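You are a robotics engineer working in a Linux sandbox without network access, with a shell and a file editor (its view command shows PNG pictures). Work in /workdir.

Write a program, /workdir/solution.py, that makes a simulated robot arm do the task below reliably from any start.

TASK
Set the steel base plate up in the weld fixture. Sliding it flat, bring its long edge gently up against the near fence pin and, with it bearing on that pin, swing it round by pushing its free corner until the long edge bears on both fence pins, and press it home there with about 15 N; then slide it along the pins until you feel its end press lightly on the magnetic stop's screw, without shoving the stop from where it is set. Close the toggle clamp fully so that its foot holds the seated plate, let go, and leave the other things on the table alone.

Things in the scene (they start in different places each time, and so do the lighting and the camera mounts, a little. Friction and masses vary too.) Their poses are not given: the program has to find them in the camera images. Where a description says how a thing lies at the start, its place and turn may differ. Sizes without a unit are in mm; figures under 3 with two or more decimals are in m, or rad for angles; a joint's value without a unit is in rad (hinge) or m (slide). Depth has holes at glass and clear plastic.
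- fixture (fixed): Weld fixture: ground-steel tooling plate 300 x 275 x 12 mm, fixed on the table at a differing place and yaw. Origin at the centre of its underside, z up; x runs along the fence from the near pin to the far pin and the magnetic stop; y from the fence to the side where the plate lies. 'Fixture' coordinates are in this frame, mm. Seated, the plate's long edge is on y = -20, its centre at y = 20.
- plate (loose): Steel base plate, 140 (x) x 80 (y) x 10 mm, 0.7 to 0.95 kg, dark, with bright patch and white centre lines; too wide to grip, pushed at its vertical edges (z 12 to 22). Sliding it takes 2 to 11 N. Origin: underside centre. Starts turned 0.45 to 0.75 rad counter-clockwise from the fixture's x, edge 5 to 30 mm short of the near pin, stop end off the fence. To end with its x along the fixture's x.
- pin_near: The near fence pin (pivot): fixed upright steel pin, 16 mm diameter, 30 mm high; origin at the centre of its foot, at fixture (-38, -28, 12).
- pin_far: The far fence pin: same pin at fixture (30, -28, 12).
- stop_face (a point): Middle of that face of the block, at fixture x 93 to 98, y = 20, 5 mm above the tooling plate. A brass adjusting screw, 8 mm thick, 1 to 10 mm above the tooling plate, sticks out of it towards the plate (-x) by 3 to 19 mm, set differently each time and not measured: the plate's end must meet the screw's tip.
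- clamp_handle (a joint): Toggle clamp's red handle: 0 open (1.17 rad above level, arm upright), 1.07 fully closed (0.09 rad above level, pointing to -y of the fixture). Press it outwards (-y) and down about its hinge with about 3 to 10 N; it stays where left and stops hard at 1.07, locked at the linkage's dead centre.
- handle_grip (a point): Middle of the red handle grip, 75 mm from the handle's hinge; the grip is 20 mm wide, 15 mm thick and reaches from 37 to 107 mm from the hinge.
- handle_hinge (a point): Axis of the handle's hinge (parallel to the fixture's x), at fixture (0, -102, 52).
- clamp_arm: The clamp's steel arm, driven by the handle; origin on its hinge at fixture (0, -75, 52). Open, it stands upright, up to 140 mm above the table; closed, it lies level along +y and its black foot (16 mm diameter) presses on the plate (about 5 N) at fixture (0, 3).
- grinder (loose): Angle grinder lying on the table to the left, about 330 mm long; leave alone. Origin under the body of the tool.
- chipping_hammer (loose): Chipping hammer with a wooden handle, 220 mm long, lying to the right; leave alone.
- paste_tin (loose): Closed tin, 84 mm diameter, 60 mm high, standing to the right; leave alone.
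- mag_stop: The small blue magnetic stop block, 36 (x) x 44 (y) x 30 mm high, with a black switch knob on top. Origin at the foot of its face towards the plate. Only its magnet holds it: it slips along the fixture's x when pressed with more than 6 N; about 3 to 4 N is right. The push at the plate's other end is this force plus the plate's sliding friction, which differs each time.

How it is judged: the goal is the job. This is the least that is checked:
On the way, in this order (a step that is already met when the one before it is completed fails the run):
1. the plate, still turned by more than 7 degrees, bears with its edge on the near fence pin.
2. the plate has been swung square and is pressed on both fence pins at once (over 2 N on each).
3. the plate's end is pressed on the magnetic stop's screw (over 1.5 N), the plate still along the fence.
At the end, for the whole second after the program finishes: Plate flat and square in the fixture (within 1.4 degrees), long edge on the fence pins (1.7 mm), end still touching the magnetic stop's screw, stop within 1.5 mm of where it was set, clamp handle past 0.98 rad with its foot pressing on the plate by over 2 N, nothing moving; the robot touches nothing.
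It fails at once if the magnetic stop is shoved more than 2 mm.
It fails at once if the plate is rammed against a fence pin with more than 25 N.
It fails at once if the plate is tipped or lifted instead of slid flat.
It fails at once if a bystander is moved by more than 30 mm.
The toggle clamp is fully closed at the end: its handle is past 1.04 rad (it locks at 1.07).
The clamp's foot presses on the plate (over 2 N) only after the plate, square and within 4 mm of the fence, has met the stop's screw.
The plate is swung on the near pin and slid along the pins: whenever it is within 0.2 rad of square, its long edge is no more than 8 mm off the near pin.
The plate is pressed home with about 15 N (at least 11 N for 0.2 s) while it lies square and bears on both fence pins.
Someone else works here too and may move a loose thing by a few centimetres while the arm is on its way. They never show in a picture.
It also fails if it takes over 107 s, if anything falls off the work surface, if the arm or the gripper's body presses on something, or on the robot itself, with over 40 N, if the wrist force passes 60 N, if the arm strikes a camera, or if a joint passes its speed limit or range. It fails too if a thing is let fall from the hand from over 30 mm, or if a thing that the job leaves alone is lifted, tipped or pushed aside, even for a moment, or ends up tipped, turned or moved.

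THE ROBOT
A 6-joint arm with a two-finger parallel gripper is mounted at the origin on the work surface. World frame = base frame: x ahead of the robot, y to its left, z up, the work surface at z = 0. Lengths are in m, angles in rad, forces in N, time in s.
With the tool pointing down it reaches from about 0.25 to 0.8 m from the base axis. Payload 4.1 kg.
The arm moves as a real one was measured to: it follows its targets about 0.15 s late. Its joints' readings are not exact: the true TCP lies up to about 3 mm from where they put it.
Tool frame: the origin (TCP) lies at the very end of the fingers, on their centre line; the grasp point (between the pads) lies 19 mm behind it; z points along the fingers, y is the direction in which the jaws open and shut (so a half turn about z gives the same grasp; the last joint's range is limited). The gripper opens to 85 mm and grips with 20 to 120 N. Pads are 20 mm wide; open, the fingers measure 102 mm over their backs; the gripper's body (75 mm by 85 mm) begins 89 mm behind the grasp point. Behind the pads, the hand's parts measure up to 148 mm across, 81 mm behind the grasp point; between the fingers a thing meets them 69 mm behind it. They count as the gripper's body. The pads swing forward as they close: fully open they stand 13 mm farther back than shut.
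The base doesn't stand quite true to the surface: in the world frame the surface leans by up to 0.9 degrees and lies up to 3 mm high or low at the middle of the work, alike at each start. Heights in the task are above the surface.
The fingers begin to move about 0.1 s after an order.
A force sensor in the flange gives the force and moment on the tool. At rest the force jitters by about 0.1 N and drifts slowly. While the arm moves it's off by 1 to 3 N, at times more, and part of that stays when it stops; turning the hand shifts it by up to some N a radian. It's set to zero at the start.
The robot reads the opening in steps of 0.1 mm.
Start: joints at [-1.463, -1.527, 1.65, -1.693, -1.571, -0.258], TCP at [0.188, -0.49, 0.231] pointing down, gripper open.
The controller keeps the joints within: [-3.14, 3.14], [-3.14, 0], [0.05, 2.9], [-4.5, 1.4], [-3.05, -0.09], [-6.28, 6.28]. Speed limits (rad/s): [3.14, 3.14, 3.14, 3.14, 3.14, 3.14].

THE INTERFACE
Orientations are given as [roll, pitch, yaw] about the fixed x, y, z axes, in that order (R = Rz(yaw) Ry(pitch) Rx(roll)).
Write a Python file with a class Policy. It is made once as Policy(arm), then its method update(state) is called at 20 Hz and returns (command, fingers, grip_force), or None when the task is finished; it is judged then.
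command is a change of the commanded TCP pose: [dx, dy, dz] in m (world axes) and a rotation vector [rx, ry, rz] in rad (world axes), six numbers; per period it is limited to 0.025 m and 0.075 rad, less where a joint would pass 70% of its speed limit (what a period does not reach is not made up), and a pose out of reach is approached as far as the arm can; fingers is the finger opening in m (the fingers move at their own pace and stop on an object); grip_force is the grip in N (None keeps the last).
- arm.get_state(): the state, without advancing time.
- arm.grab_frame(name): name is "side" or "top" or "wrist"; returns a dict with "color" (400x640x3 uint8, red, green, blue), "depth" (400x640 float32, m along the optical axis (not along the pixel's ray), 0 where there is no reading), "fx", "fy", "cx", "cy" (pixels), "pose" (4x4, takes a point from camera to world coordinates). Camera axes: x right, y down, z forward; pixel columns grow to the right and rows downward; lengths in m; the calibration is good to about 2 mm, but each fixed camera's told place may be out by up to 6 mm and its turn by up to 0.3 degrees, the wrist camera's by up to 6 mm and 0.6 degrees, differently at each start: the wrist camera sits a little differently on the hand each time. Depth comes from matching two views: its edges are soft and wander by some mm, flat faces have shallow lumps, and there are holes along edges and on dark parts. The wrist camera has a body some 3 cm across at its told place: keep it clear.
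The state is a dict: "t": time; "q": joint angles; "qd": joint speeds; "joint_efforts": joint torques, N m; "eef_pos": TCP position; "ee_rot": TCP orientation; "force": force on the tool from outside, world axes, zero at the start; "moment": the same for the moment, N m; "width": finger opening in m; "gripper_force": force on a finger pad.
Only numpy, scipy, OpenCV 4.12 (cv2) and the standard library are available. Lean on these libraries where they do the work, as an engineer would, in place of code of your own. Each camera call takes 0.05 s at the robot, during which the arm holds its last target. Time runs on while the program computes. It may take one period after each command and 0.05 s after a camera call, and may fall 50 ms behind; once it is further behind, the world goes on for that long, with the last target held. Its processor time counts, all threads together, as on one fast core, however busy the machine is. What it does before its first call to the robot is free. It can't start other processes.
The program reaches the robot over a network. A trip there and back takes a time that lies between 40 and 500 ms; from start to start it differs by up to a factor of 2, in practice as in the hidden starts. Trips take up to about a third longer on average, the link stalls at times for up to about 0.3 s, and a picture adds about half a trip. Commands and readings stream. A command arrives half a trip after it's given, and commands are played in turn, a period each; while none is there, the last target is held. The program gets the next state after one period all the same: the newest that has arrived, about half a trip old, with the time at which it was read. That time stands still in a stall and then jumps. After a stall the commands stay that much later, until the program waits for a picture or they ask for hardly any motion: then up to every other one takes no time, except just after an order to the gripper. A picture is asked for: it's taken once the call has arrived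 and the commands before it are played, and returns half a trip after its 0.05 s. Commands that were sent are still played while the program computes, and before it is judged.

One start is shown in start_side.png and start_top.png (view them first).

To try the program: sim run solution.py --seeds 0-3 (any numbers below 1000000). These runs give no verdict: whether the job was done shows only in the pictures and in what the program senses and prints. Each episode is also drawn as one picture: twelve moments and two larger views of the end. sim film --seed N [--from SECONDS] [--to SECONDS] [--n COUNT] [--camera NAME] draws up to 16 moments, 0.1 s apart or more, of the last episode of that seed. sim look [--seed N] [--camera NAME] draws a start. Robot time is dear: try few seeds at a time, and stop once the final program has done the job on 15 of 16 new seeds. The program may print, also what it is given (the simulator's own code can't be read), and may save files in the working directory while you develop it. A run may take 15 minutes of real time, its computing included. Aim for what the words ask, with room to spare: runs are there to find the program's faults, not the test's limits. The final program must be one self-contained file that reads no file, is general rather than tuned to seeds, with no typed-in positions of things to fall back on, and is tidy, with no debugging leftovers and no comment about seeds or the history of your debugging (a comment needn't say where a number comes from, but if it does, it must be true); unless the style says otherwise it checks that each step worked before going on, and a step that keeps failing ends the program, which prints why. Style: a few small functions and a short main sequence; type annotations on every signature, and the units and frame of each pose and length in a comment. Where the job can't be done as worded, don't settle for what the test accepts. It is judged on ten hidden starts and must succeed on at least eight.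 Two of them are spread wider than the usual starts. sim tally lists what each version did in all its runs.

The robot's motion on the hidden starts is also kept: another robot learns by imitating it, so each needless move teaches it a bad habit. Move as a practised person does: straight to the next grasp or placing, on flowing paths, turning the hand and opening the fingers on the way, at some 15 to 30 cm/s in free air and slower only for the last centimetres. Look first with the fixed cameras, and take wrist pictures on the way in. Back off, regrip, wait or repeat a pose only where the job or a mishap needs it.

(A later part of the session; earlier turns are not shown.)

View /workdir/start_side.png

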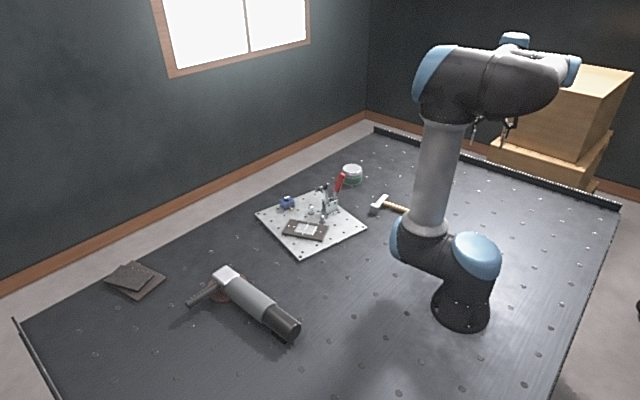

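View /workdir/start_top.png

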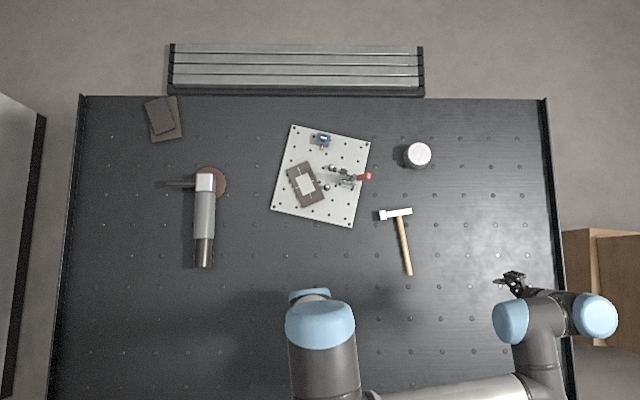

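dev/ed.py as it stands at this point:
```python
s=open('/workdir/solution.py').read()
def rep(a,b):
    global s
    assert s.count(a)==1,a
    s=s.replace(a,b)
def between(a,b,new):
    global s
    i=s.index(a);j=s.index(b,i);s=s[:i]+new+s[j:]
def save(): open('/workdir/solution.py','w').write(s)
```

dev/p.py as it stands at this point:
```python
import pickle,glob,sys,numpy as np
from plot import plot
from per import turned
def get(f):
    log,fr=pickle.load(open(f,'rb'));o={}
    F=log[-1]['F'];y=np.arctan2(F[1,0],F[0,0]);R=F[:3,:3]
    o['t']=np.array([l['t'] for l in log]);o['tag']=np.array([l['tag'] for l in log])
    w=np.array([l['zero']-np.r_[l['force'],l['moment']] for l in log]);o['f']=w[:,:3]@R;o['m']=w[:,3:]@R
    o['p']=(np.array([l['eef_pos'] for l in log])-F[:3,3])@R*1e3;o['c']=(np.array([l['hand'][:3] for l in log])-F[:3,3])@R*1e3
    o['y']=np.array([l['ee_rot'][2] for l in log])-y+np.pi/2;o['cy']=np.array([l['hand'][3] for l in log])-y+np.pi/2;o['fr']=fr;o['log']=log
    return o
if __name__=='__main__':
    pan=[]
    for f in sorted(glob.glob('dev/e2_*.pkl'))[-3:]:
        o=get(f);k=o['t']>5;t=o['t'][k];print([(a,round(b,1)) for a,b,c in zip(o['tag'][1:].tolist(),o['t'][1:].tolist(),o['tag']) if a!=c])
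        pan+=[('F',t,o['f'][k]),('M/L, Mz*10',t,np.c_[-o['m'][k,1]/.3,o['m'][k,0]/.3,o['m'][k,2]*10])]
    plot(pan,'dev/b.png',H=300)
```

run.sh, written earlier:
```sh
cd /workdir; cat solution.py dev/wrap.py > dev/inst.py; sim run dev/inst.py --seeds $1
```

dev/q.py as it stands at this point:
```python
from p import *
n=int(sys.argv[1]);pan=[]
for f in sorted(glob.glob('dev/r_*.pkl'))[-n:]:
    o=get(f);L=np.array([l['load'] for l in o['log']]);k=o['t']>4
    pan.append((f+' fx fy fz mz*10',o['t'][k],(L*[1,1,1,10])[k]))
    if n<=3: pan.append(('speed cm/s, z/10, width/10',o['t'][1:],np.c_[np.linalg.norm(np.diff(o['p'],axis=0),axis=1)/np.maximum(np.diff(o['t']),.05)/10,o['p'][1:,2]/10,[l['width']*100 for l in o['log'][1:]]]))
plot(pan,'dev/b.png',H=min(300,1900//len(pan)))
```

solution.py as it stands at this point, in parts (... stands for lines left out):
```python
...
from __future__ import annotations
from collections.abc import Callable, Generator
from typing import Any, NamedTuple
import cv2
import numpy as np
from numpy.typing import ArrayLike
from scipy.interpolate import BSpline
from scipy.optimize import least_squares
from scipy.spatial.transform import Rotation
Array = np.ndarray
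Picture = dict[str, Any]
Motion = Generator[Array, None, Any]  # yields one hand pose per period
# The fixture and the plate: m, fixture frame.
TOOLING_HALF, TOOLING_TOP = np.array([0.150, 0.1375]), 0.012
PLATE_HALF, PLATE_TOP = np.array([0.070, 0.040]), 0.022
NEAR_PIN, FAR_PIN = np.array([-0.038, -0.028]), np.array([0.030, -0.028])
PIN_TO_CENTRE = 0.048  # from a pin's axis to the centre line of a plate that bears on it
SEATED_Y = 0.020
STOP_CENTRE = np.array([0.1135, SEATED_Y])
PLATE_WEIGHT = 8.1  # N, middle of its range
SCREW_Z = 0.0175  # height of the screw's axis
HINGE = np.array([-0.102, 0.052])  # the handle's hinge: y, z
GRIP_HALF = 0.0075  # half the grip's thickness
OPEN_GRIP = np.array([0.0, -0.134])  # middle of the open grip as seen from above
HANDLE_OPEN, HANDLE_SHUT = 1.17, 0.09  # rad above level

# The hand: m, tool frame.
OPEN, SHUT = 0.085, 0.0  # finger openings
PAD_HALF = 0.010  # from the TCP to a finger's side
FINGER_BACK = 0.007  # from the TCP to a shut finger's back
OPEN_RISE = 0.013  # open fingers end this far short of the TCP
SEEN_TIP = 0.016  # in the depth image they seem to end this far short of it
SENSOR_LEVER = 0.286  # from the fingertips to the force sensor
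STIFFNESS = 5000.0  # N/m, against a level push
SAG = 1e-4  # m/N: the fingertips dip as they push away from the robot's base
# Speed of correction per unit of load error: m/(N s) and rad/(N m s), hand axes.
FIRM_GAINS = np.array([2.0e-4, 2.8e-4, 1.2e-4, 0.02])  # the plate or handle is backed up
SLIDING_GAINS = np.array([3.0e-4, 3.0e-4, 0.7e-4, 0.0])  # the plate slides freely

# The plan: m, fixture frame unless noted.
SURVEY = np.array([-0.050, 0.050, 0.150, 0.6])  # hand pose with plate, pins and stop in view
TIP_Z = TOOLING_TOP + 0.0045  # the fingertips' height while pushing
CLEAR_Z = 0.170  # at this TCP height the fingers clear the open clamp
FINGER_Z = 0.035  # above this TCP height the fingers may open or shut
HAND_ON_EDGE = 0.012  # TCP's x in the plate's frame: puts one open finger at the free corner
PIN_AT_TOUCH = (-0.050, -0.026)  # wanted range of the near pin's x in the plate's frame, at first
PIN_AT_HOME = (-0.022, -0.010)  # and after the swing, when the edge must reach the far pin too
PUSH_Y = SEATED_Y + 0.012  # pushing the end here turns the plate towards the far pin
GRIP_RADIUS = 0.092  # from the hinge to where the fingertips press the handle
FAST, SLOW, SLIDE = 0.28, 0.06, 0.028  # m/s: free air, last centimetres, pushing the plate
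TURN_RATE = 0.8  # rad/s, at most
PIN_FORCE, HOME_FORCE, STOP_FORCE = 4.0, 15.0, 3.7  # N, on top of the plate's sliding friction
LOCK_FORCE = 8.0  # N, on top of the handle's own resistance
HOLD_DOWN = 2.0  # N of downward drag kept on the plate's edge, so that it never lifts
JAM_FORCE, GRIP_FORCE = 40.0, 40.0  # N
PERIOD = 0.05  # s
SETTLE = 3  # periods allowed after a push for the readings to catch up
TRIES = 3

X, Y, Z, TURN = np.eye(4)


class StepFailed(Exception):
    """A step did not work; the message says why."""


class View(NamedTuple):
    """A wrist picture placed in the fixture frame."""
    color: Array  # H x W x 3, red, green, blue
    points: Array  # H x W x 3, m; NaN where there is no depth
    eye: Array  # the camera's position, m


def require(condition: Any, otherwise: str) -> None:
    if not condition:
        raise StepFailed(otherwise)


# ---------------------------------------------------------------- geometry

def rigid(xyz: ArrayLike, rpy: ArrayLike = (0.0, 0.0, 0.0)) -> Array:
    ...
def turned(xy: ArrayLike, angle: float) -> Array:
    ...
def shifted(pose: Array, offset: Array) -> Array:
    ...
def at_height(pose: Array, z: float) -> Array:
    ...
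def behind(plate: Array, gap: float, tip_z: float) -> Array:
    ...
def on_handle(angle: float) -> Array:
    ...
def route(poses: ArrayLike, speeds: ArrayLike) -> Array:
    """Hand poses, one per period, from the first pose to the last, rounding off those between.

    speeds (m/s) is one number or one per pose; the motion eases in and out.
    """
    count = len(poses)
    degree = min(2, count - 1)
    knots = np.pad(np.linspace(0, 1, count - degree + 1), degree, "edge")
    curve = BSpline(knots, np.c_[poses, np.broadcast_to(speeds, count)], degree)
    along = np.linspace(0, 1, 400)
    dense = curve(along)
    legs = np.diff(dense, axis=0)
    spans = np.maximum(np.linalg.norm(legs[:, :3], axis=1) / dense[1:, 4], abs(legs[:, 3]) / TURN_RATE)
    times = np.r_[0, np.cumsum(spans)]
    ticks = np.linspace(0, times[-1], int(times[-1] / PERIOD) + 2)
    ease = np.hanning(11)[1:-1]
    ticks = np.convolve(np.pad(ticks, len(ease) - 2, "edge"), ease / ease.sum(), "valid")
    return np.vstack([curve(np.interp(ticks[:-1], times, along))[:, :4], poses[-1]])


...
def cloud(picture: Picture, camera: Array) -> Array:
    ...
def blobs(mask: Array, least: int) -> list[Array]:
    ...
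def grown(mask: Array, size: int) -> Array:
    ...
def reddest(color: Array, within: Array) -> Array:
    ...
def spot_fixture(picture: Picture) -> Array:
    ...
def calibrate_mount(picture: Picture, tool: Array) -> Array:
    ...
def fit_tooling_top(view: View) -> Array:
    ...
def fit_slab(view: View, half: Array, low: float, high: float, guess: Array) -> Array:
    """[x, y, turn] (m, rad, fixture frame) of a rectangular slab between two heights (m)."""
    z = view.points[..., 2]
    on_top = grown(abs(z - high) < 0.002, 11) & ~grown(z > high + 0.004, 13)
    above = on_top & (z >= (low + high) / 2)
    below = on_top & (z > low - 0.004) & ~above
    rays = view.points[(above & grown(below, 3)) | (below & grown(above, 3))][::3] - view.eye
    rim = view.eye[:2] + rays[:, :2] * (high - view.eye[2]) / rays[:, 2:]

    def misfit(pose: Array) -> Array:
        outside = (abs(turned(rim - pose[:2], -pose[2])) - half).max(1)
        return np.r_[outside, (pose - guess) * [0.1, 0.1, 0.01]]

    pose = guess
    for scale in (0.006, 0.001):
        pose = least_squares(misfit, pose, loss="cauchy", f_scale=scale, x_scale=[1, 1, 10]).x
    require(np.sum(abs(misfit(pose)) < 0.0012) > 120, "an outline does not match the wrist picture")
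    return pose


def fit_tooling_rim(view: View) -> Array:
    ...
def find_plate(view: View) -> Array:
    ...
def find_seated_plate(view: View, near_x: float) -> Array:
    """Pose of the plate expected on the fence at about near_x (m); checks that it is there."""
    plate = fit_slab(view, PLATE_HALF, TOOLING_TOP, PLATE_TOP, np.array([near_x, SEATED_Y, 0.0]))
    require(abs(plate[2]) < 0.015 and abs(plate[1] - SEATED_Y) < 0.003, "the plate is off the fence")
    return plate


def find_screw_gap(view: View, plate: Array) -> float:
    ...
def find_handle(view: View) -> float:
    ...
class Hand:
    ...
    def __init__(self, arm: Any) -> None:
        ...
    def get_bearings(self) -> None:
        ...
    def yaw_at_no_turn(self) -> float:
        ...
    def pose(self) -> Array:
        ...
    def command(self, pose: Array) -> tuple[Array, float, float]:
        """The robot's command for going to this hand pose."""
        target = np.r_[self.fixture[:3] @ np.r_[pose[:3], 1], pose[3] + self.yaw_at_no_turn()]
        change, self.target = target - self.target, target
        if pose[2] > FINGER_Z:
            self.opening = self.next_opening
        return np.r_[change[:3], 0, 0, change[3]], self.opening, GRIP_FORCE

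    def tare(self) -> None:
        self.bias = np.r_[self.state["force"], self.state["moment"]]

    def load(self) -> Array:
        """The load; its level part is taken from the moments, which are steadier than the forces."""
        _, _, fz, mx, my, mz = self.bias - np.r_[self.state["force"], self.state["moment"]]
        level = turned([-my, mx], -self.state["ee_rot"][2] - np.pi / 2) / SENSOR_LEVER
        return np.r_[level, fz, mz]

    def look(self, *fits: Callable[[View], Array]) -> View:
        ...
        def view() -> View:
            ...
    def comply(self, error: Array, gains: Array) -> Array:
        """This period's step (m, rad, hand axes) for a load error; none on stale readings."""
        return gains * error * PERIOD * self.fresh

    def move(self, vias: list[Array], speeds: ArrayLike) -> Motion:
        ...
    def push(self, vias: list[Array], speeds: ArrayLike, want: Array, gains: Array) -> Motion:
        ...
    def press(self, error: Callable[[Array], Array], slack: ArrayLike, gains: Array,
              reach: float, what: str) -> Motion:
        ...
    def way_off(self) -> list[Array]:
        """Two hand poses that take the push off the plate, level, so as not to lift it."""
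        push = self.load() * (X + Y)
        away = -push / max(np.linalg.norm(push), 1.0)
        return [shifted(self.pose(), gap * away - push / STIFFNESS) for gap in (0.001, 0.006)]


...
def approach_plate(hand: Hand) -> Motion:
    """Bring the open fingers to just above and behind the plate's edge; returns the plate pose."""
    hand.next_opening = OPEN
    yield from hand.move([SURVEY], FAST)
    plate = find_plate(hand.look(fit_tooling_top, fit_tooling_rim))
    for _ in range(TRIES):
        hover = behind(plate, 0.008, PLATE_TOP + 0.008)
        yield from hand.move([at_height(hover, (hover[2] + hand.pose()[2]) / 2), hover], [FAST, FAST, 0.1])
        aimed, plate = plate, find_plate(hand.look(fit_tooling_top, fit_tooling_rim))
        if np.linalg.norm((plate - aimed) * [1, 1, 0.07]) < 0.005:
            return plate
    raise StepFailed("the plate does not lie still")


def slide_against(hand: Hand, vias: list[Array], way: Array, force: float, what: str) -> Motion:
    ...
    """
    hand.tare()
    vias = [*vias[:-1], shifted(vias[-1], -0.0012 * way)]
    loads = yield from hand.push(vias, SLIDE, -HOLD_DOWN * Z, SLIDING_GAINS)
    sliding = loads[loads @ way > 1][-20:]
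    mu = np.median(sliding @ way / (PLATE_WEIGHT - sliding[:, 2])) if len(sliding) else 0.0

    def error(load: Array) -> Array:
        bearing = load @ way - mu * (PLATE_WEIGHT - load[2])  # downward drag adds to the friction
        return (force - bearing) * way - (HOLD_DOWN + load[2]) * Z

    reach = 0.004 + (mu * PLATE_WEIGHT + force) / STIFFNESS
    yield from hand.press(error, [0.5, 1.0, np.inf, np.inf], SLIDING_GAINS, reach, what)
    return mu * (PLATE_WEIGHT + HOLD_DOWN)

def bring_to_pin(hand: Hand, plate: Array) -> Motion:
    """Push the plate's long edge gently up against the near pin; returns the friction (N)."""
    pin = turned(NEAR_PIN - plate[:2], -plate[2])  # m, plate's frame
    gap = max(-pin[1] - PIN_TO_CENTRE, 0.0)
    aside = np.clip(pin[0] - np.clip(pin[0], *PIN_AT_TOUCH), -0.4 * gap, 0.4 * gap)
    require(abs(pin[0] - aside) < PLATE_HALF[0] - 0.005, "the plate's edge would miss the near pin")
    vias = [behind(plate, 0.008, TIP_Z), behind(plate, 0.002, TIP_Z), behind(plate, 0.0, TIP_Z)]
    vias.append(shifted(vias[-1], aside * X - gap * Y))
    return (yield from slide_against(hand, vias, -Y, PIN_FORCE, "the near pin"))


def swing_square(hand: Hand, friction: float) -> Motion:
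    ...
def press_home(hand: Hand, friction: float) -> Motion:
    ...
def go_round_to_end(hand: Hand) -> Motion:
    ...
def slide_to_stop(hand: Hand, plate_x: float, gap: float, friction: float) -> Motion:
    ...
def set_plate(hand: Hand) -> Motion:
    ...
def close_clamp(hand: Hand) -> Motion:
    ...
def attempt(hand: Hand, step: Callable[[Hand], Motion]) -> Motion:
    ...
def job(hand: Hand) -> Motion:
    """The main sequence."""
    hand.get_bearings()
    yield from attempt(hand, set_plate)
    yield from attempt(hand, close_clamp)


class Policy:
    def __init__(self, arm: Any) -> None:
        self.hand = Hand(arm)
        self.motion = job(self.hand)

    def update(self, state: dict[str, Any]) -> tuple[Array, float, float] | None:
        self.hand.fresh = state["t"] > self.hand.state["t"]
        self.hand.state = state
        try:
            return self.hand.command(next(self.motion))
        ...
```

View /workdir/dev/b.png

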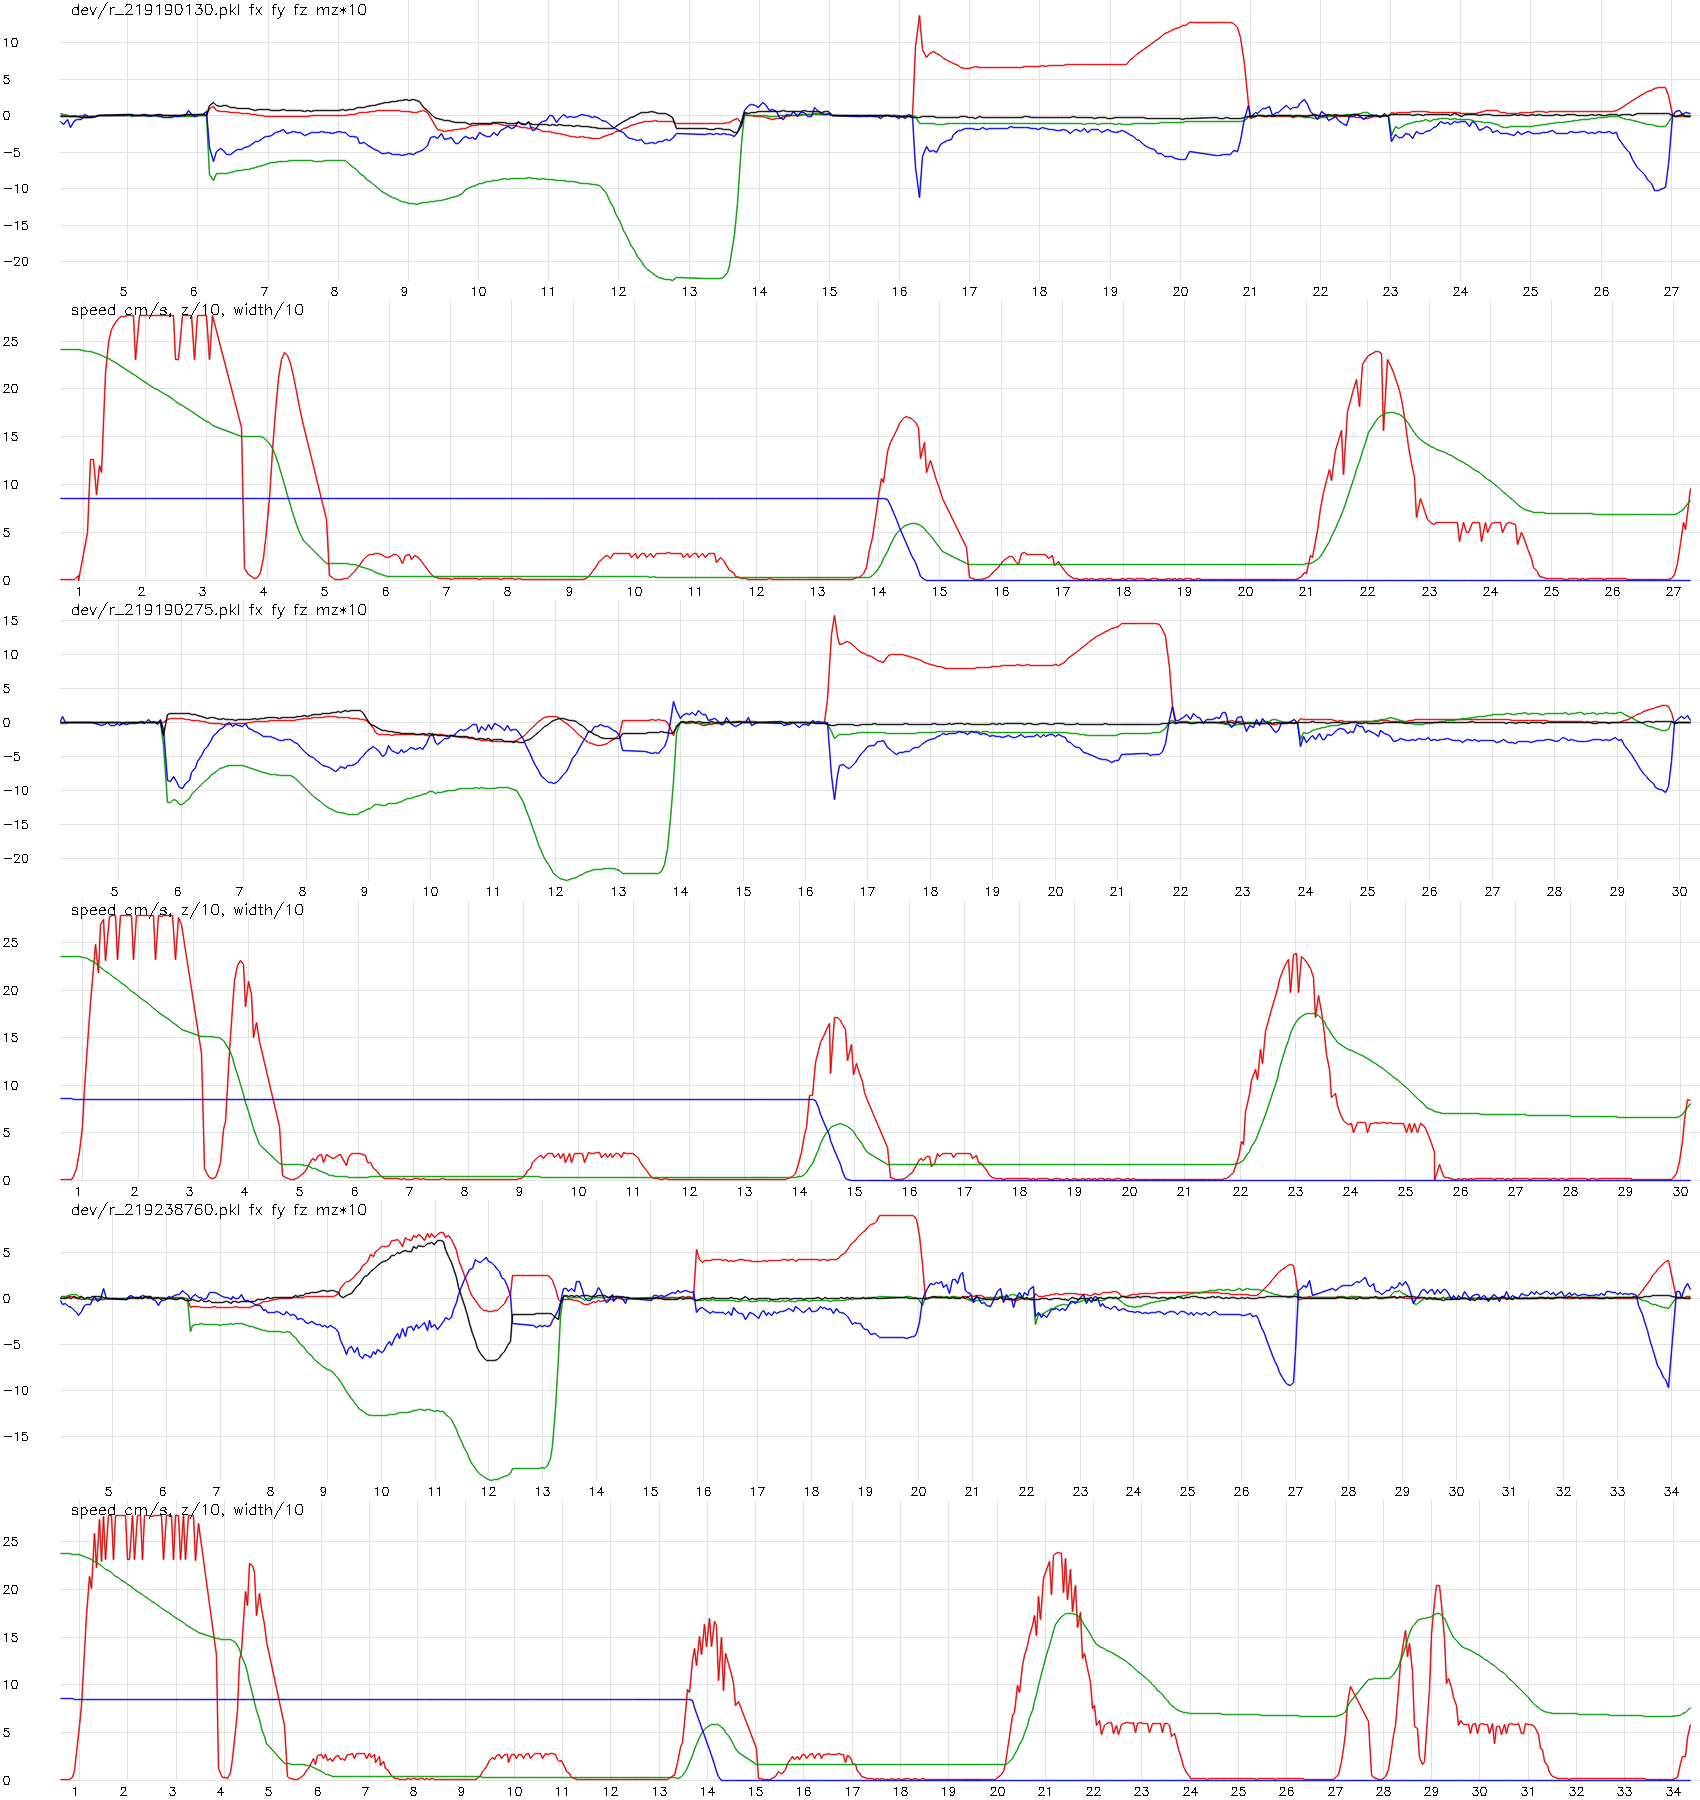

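```bash
cd /workdir; python3 - <<'E'
import sys;sys.path.insert(0,'dev')
from ed import *
between("FIRM_GAINS = ","\n# The plan","""SLIDING_GAINS = np.diag([3.0e-4, 3.0e-4, 0.7e-4, 0.0])  # the plate slides freely
FIRM_GAINS = np.diag([2.0e-4, 2.8e-4, 1.2e-4, 0.02])  # the plate or the handle is backed up
FIRM_GAINS[2, 0] = 0.85e-4  # rise with a push along the fence, against the sag
""")
rep("gains * error * PERIOD","gains @ error * PERIOD")
rep("X, Y, Z, TURN = np.eye(4)","X, Y, Z = np.eye(4)[:3]  # unit steps of a hand pose, and unit loads")
rep("""    legs = np.diff(dense, axis=0)
    spans = np.maximum(np.linalg.norm(legs[:, :3], axis=1) / dense[1:, 4], abs(legs[:, 3]) / TURN_RATE)
    times = np.r_[0, np.cumsum(spans)]
""","""    legs = np.diff(dense, axis=0)
    moving = np.linalg.norm(legs[:, :3], axis=1) / dense[1:, 4]  # s
    times = np.r_[0, np.cumsum(np.maximum(moving, abs(legs[:, 3]) / TURN_RATE))]
""")
rep("""    require(abs(plate[2]) < 0.015 and abs(plate[1] - SEATED_Y) < 0.003, "the plate is off the fence")
""","""    require(abs(plate[2]) < 0.015, "the plate is not square")
    require(abs(plate[1] - SEATED_Y) < 0.003, "the plate is off the fence")
""")
rep("The load; its level part is taken from the moments, which are steadier than the forces.","The load; its level part comes from the moments, which are steadier than the forces.")
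rep("""        yield from hand.move([at_height(hover, (hover[2] + hand.pose()[2]) / 2), hover], [FAST, FAST, 0.1])
""","""        halfway_down = at_height(hover, (hover[2] + hand.pose()[2]) / 2)
        yield from hand.move([halfway_down, hover], [FAST, FAST, 0.1])
""")
rep("[1, 1, 0.07]) < 0.005:","[1, 1, PLATE_HALF[0]]) < 0.005:  # nobody has moved it")
rep("    def tare(self) -> None:\n",'    def tare(self) -> None:\n        """Take the present reading as no load."""\n')
rep("otherwise: str) -> None:\n",'otherwise: str) -> None:\n    """Fail the step, for this reason, unless the condition holds."""\n')
rep("class Policy:\n",'class Policy:\n    """Plays the job, one hand pose per period."""\n\n')
rep("PLATE_WEIGHT = 8.1  # N, middle of its range\n","")
rep("rad above level\n\n","rad above level\nPLATE_WEIGHT = 8.1  # N, middle of its range\n\n")
rep("gap = max(-pin[1] - PIN_TO_CENTRE, 0.0)\n","gap = max(-pin[1] - PIN_TO_CENTRE, 0.0)  # m; the push may slant to move the plate aside too\n")
rep("for gap in (0.001, 0.006)]","for gap in (0.001, 0.006)]")
rep("""    """+'"""[x, y, turn] (m, rad, fixture frame) of a rectangular slab between two heights (m)."""','''    """[x, y, turn] (m, rad, fixture frame) of a rectangular slab, fitted to its rim.

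    half is half its length and width, low and high the heights of its foot and top (m).
    """''')
rep("    def misfit(pose: Array) -> Array:\n","    def misfit(pose: Array) -> Array:\n        \"\"\"Each rim point's distance from the outline (m), and a weak pull to the guess.\"\"\"\n")
rep("    def error(load: Array) -> Array:\n","    def error(load: Array) -> Array:\n        \"\"\"What the load lacks (N, hand axes).\"\"\"\n")
save()
E
awk 'length>100{print FILENAME": "FNR": "length}' solution.py; mv dev/r_*.pkl dev/old
cat > dev/sum.py <<'E'
from p import *
for f in sorted(glob.glob('dev/r_*.pkl')):
    o=get(f);L=np.array([l['load'] for l in o['log']]);tag=o['tag'];t=o['t']
    i=np.where(tag=="the stop's screw")[0];j=np.where(tag=="the fence")[0];k=np.where(tag=='the near pin')[0]
    mu=np.median((L[i,0]/(8.1-L[i,2]))[:8]);S=(L[:,0]-mu*(8.1-L[:,2]))[i[0]-8:i[-1]+4]
    c=np.linalg.norm(L[:,:2],axis=1)>2.5;c&=t<t[i[-1]]+1;c&=t>5
    print(f[-13:],'mu %.2f screw peak %.1f at creep start %.1f | max up %.1f | home Fy %.1f | slide peak %.1f | lock %.1f'%(mu,S.max(),S[8],L[c,2].max(),L[j[-1]+2,1],L[j[-1]+20:i[0],0].max(),-L[i[-1]+20:,2].min()))
E
sh dev/run.sh 100-107 | grep -v "drawn\|fix \[" | cut -c1-170; python3 dev/sum.py; python3 dev/q.py 8
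```

View /workdir/dev/b.png

```text
seed 100: ran (28.07 s)
  peaks (forces smoothed over 0.04 s; joint_speed as a share of its limit): {'wrist_N': 19.0, 'joint_speed': 0.21}
  printed:
     the near pin: t 6.1 +1.5s e0 [-0.   -7.34 -2.   -0.  ] load [ 0.49 -8.14 -3.82  0.19] crept [ 1.03 -1.16  0.07  0.  ] at [-58.6   84.04   3.39  41.42]
     the fence: t 10.2 +1.1s e0 [  0.   -19.16  -2.    -0.13] load [ -1.15 -19.03  -1.2   -0.04] crept [ 0.32 -1.91  0.03 -0.1 ] at [-3.68 67.52  2.77 -0.1 ]
     seated [-15.52  19.94   0.12]
     gap 34.53
     seated [-16.2   20.21  -0.09]
     the stop's screw: t 15.7 +3.2s e0 [ 7.34  0.   -2.    0.  ] load [ 9.23 -0.38 -5.15  0.  ] crept [ 3.23 -0.    0.18  0.  ] at [-56.64  32.    16.74   0.  ]
     seated [19.21 20.25 -0.2 ]
     the handle's hard stop: t 23.2 +2.6s e0 [-0.   -0.   -9.19 -0.  ] load [ 2.56 -0.1  -7.75  0.02] crept [ 0.    0.   -3.32  0.  ] at [   0.   -182.53   66.68    0.  ]
     handle 0.087
    Done: the plate is seated and clamped.
     id 219331357 mount [-1.16 -4.97  1.45] fixture [559.3  -36.88  -1.21] -12.652249485850234
seed 101: ran (27.67 s, 0.06 s of it while the program computed)
  peaks (forces smoothed over 0.04 s; joint_speed as a share of its limit): {'wrist_N': 18.49, 'joint_speed': 0.21}
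  printed:
     the near pin: t 6.9 +2.1s e0 [-0.   -6.85 -2.   -0.  ] load [ 0.8  -7.8  -4.91  0.14] crept [ 1.21 -1.92  0.08  0.  ] at [-51.97  77.67   3.41  32.11]
     the fence: t 11.3 +2.0s e0 [  0.   -18.55  -2.    -0.14] load [ -1.39 -18.56  -1.35  -0.12] crept [ 0.54 -2.17  0.31 -0.32] at [-4.33 66.49  3.46 -0.32]
     seated [-16.35  19.16   0.09]
     gap 37.40
     seated [-16.6   20.31  -0.06]
     the stop's screw: t 17.8 +1.7s e0 [ 6.81  0.   -2.    0.  ] load [ 8.18 -0.57 -4.51  0.04] crept [ 1.48 -0.    0.06  0.  ] at [-55.92  32.    16.49   0.  ]
     seated [21.48 20.25 -0.16]
     the handle's hard stop: t 23.9 +1.4s e0 [-0.   -0.   -8.51 -0.  ] load [ 2.14 -1.97 -7.02  0.01] crept [-0.    0.   -1.64  0.  ] at [  -0.   -182.53   68.37    0.  ]
     handle 0.092
    Done: the plate is seated and clamped.
     id 219331402 mount [-1.72 -4.09  1.88] fixture [580.46 -28.48  -1.8 ] 3.31059630879507
seed 102: ran (28.51 s)
  peaks (forces smoothed over 0.04 s; joint_speed as a share of its limit): {'wrist_N': 18.44, 'joint_speed': 0.22}
  printed:
     the near pin: t 6.6 +2.0s e0 [-0.   -6.63 -2.   -0.  ] load [ 0.56 -7.12 -4.08  0.13] crept [ 1.26 -1.77  0.04  0.  ] at [-53.98  79.63   3.43  35.36]
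     the fence: t 10.9 +1.2s e0 [  0.   -18.28  -2.    -0.12] load [ -1.2  -18.63  -1.49  -0.04] crept [ 0.27 -1.9   0.07 -0.16] at [-3.73 67.13  3.19 -0.16]
     seated [-15.81  19.44   0.03]
     gap 36.28
     seated [-15.99  20.    -0.01]
     the stop's screw: t 16.6 +2.2s e0 [ 6.71  0.   -2.    0.  ] load [ 7.78 -0.26 -4.07 -0.  ] crept [2.05 0.   0.   0.  ] at [-55.86  32.    16.39   0.  ]
     seated [20.96 20.06 -0.23]
     the handle's hard stop: t 23.1 +3.1s e0 [-0.   -0.   -8.77 -0.  ] load [ 2.25 -0.08 -7.73  0.02] crept [ 0.   -0.   -3.81  0.  ] at [   0.   -182.53   66.2     0.  ]
     handle 0.093
    Done: the plate is seated and clamped.
     id 219331826 mount [-0.47  2.54 -4.31] fixture [538.8   -1.64  -0.47] -5.299594170711316
seed 103: ran (28.95 s)
  peaks (forces smoothed over 0.04 s; joint_speed as a share of its limit): {'wrist_N': 22.47, 'joint_speed': 0.22}
  printed:
     the near pin: t 6.0 +1.8s e0 [-0.   -7.72 -2.   -0.  ] load [ 0.4  -9.78 -6.31  0.12] crept [ 1.16 -1.54  0.14  0.  ] at [-56.43  79.99   3.51  37.07]
     the fence: t 10.3 +2.9s e0 [  0.   -19.64  -2.    -0.13] load [ -0.9  -19.82  -1.73  -0.03] crept [ 0.99 -2.39  0.78 -0.57] at [-3.01 66.46  4.14 -0.57]
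     seated [-15.45  19.4    0.01]
     gap 30.93
     seated [-16.32  20.77  -0.12]
     the stop's screw: t 17.6 +3.2s e0 [ 8.05  0.   -2.    0.  ] load [10.42 -1.15 -4.81  0.03] crept [ 3.07 -0.    0.18  0.  ] at [-60.52  32.    16.78   0.  ]
     seated [15.73 20.57 -0.18]
     the handle's hard stop: t 25.2 +1.3s e0 [-0.   -0.   -8.68 -0.  ] load [ 1.59 -3.09 -7.38  0.03] crept [-0.    0.   -1.51  0.  ] at [  -0.   -182.53   68.49    0.  ]
     handle 0.086
    Done: the plate is seated and clamped.
     id 219331487 mount [-4.69 -3.21  0.59] fixture [ 469.37 -149.27   -4.01] 11.253925040530405
seed 104: ran (27.6 s)
  peaks (forces smoothed over 0.04 s; joint_speed as a share of its limit): {'wrist_N': 18.28, 'joint_speed': 0.23}
  printed:
     the near pin: t 6.5 +1.4s e0 [-0.   -6.76 -2.   -0.  ] load [ 0.52 -7.04 -3.69  0.14] crept [ 0.83 -1.28  0.01  0.  ] at [-53.43  78.31   3.34  32.87]
     the fence: t 10.2 +0.8s e0 [  0.   -18.44  -2.    -0.14] load [ -1.08 -17.26  -0.97  -0.07] crept [ 0.08 -1.75 -0.02 -0.06] at [-4.66 67.61  2.99 -0.06]
     seated [-16.48  19.92   0.17]
     gap 25.60
     seated [-17.34  20.03  -0.1 ]
     the stop's screw: t 15.0 +2.7s e0 [ 6.75  0.   -2.    0.  ] load [ 7.99 -0.22 -4.59 -0.02] crept [ 2.58 -0.    0.09  0.  ] at [-67.36  32.    16.53   0.  ]
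     seated [ 8.57 20.12 -0.06]
     the handle's hard stop: t 22.0 +3.4s e0 [-0.   -0.   -8.84 -0.  ] load [ 2.    0.09 -7.52  0.02] crept [-0.    0.   -4.03  0.  ] at [  -0.   -182.53   65.98    0.  ]
     handle 0.089
    Done: the plate is seated and clamped.
     id 219373878 mount [ 0.07 -4.09  1.89] fixture [507.29  -9.95  -0.56] -10.34457827248336
seed 105: ran (28.31 s)
  peaks (forces smoothed over 0.04 s; joint_speed as a share of its limit): {'wrist_N': 20.88, 'joint_speed': 0.2}
  printed:
     the near pin: t 6.9 +2.1s e0 [-0.  -7.7 -2.  -0. ] load [ 0.99 -8.85 -4.59  0.13] crept [ 1.24 -1.76  0.07  0.  ] at [-57.13  77.16   3.44  35.1 ]
     the fence: t 11.1 +1.2s e0 [  0.   -19.61  -2.    -0.16] load [ -0.04 -18.46  -2.61  -0.14] crept [-0.01 -2.27 -0.01  0.05] at [-5.46 66.5   2.97  0.05]
     seated [-17.39  19.57   0.05]
     gap 35.10
     seated [-17.64  19.96   0.19]
     the stop's screw: t 16.9 +2.4s e0 [ 7.97  0.   -2.    0.  ] load [10.4  -0.94 -5.47 -0.01] crept [2.29 0.   0.16 0.  ] at [-58.45  32.    16.73   0.  ]
     seated [17.78 20.16 -0.05]
     the handle's hard stop: t 23.8 +2.2s e0 [-0.   -0.   -8.63 -0.  ] load [ 2.5  -1.11 -7.33  0.01] crept [-0.   -0.   -2.47  0.  ] at [  -0.   -182.53   67.53    0.  ]
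     handle 0.089
    Done: the plate is seated and clamped.
     id 219374229 mount [-6.02 -0.44  3.11] fixture [623.45   0.48  -0.81] 0.4654949435358873
seed 106: ran (27.4 s)
  peaks (forces smoothed over 0.04 s; joint_speed as a share of its limit): {'wrist_N': 20.0, 'joint_speed': 0.22}
  printed:
     the near pin: t 6.7 +1.4s e0 [-0.   -6.69 -2.   -0.  ] load [ 0.59 -7.33 -4.92  0.14] crept [ 0.71 -1.27  0.05  0.  ] at [-48.43  78.13   3.37  29.18]
     the fence: t 10.2 +1.1s e0 [  0.   -18.35  -2.    -0.15] load [ -0.55 -19.68  -4.48  -0.08] crept [-0.02 -2.02  0.2  -0.18] at [-5.56 67.32  3.09 -0.18]
     seated [-17.54  19.63   0.09]
     gap 37.42
     seated [-18.15  20.31   0.17]
     the stop's screw: t 16.0 +2.4s e0 [ 6.75  0.   -2.    0.  ] load [ 8.11 -0.56 -4.63 -0.01] crept [ 2.29 -0.    0.04  0.  ] at [-56.65  32.    16.39   0.  ]
     seated [19.78 20.25 -0.04]
     the handle's hard stop: t 22.8 +2.2s e0 [-0.   -0.   -8.42 -0.  ] load [ 2.39 -1.56 -7.65  0.01] crept [-0.    0.   -2.51  0.  ] at [  -0.   -182.53   67.49    0.  ]
     handle 0.088
    Done: the plate is seated and clamped.
     id 219374890 mount [-2.22 -1.23  3.42] fixture [504.66 -91.93  -2.05] -0.5914017344072846
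seed 107: ran (27.85 s)
  peaks (forces smoothed over 0.04 s; joint_speed as a share of its limit): {'wrist_N': 18.7, 'joint_speed': 0.2}
  printed:
     the near pin: t 6.0 +1.2s e0 [-0.   -7.15 -2.   -0.  ] load [ 0.6  -8.28 -5.35  0.2 ] crept [ 0.78 -0.85  0.08  0.  ] at [-65.45  80.09   3.4   42.71]
     the fence: t 10.0 +2.1s e0 [  0.   -18.93  -2.    -0.13] load [ -1.42 -18.64  -1.82  -0.1 ] crept [ 0.36 -2.4   0.38 -0.32] at [-3.64 66.57  3.05 -0.32]
     seated [-15.75  19.18  -0.01]
     gap 22.76
     seated [-16.19  19.89   0.02]
     the stop's screw: t 16.0 +2.2s e0 [ 7.13  0.   -2.    0.  ] load [ 8.45 -0.77 -4.26 -0.  ] crept [ 2.06 -0.    0.03  0.  ] at [-69.57  32.    16.48   0.  ]
     seated [ 6.94 19.81 -0.15]
     the handle's hard stop: t 22.4 +3.1s e0 [-0.   -0.   -9.12 -0.  ] load [ 2.43 -0.75 -7.63  0.03] crept [ 0.    0.   -3.81  0.  ] at [   0.   -182.53   66.19    0.  ]
     handle 0.088
    Done: the plate is seated and clamped.
     id 219376663 mount [-2.7  -0.23 -1.39] fixture [ 589.55 -110.21   -1.27] 7.448435070692582
8 run
219331357.pkl mu 0.44 screw peak 3.8 at creep start -0.2 | max up -0.8 | home Fy -19.2 | slide peak 6.8 | lock 9.1
219331402.pkl mu 0.38 screw peak 3.8 at creep start 0.0 | max up 0.9 | home Fy -18.6 | slide peak 4.8 | lock 8.2
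219331487.pkl mu 0.52 screw peak 4.5 at creep start 0.0 | max up 4.7 | home Fy -19.1 | slide peak 6.3 | lock 9.1
219331826.pkl mu 0.37 screw peak 3.6 at creep start -0.1 | max up -0.2 | home Fy -18.6 | slide peak 4.4 | lock 8.8
219373878.pkl mu 0.38 screw peak 3.6 at creep start -0.0 | max up -0.8 | home Fy -18.5 | slide peak 4.6 | lock 8.6
219374229.pkl mu 0.51 screw peak 4.2 at creep start -0.2 | max up -0.6 | home Fy -21.0 | slide peak 6.6 | lock 8.7
219374890.pkl mu 0.37 screw peak 3.9 at creep start -0.0 | max up -0.6 | home Fy -19.4 | slide peak 4.7 | lock 9.3
219376663.pkl mu 0.42 screw peak 3.7 at creep start -0.0 | max up 3.3 | home Fy -18.9 | slide peak 6.2 | lock 8.4
```

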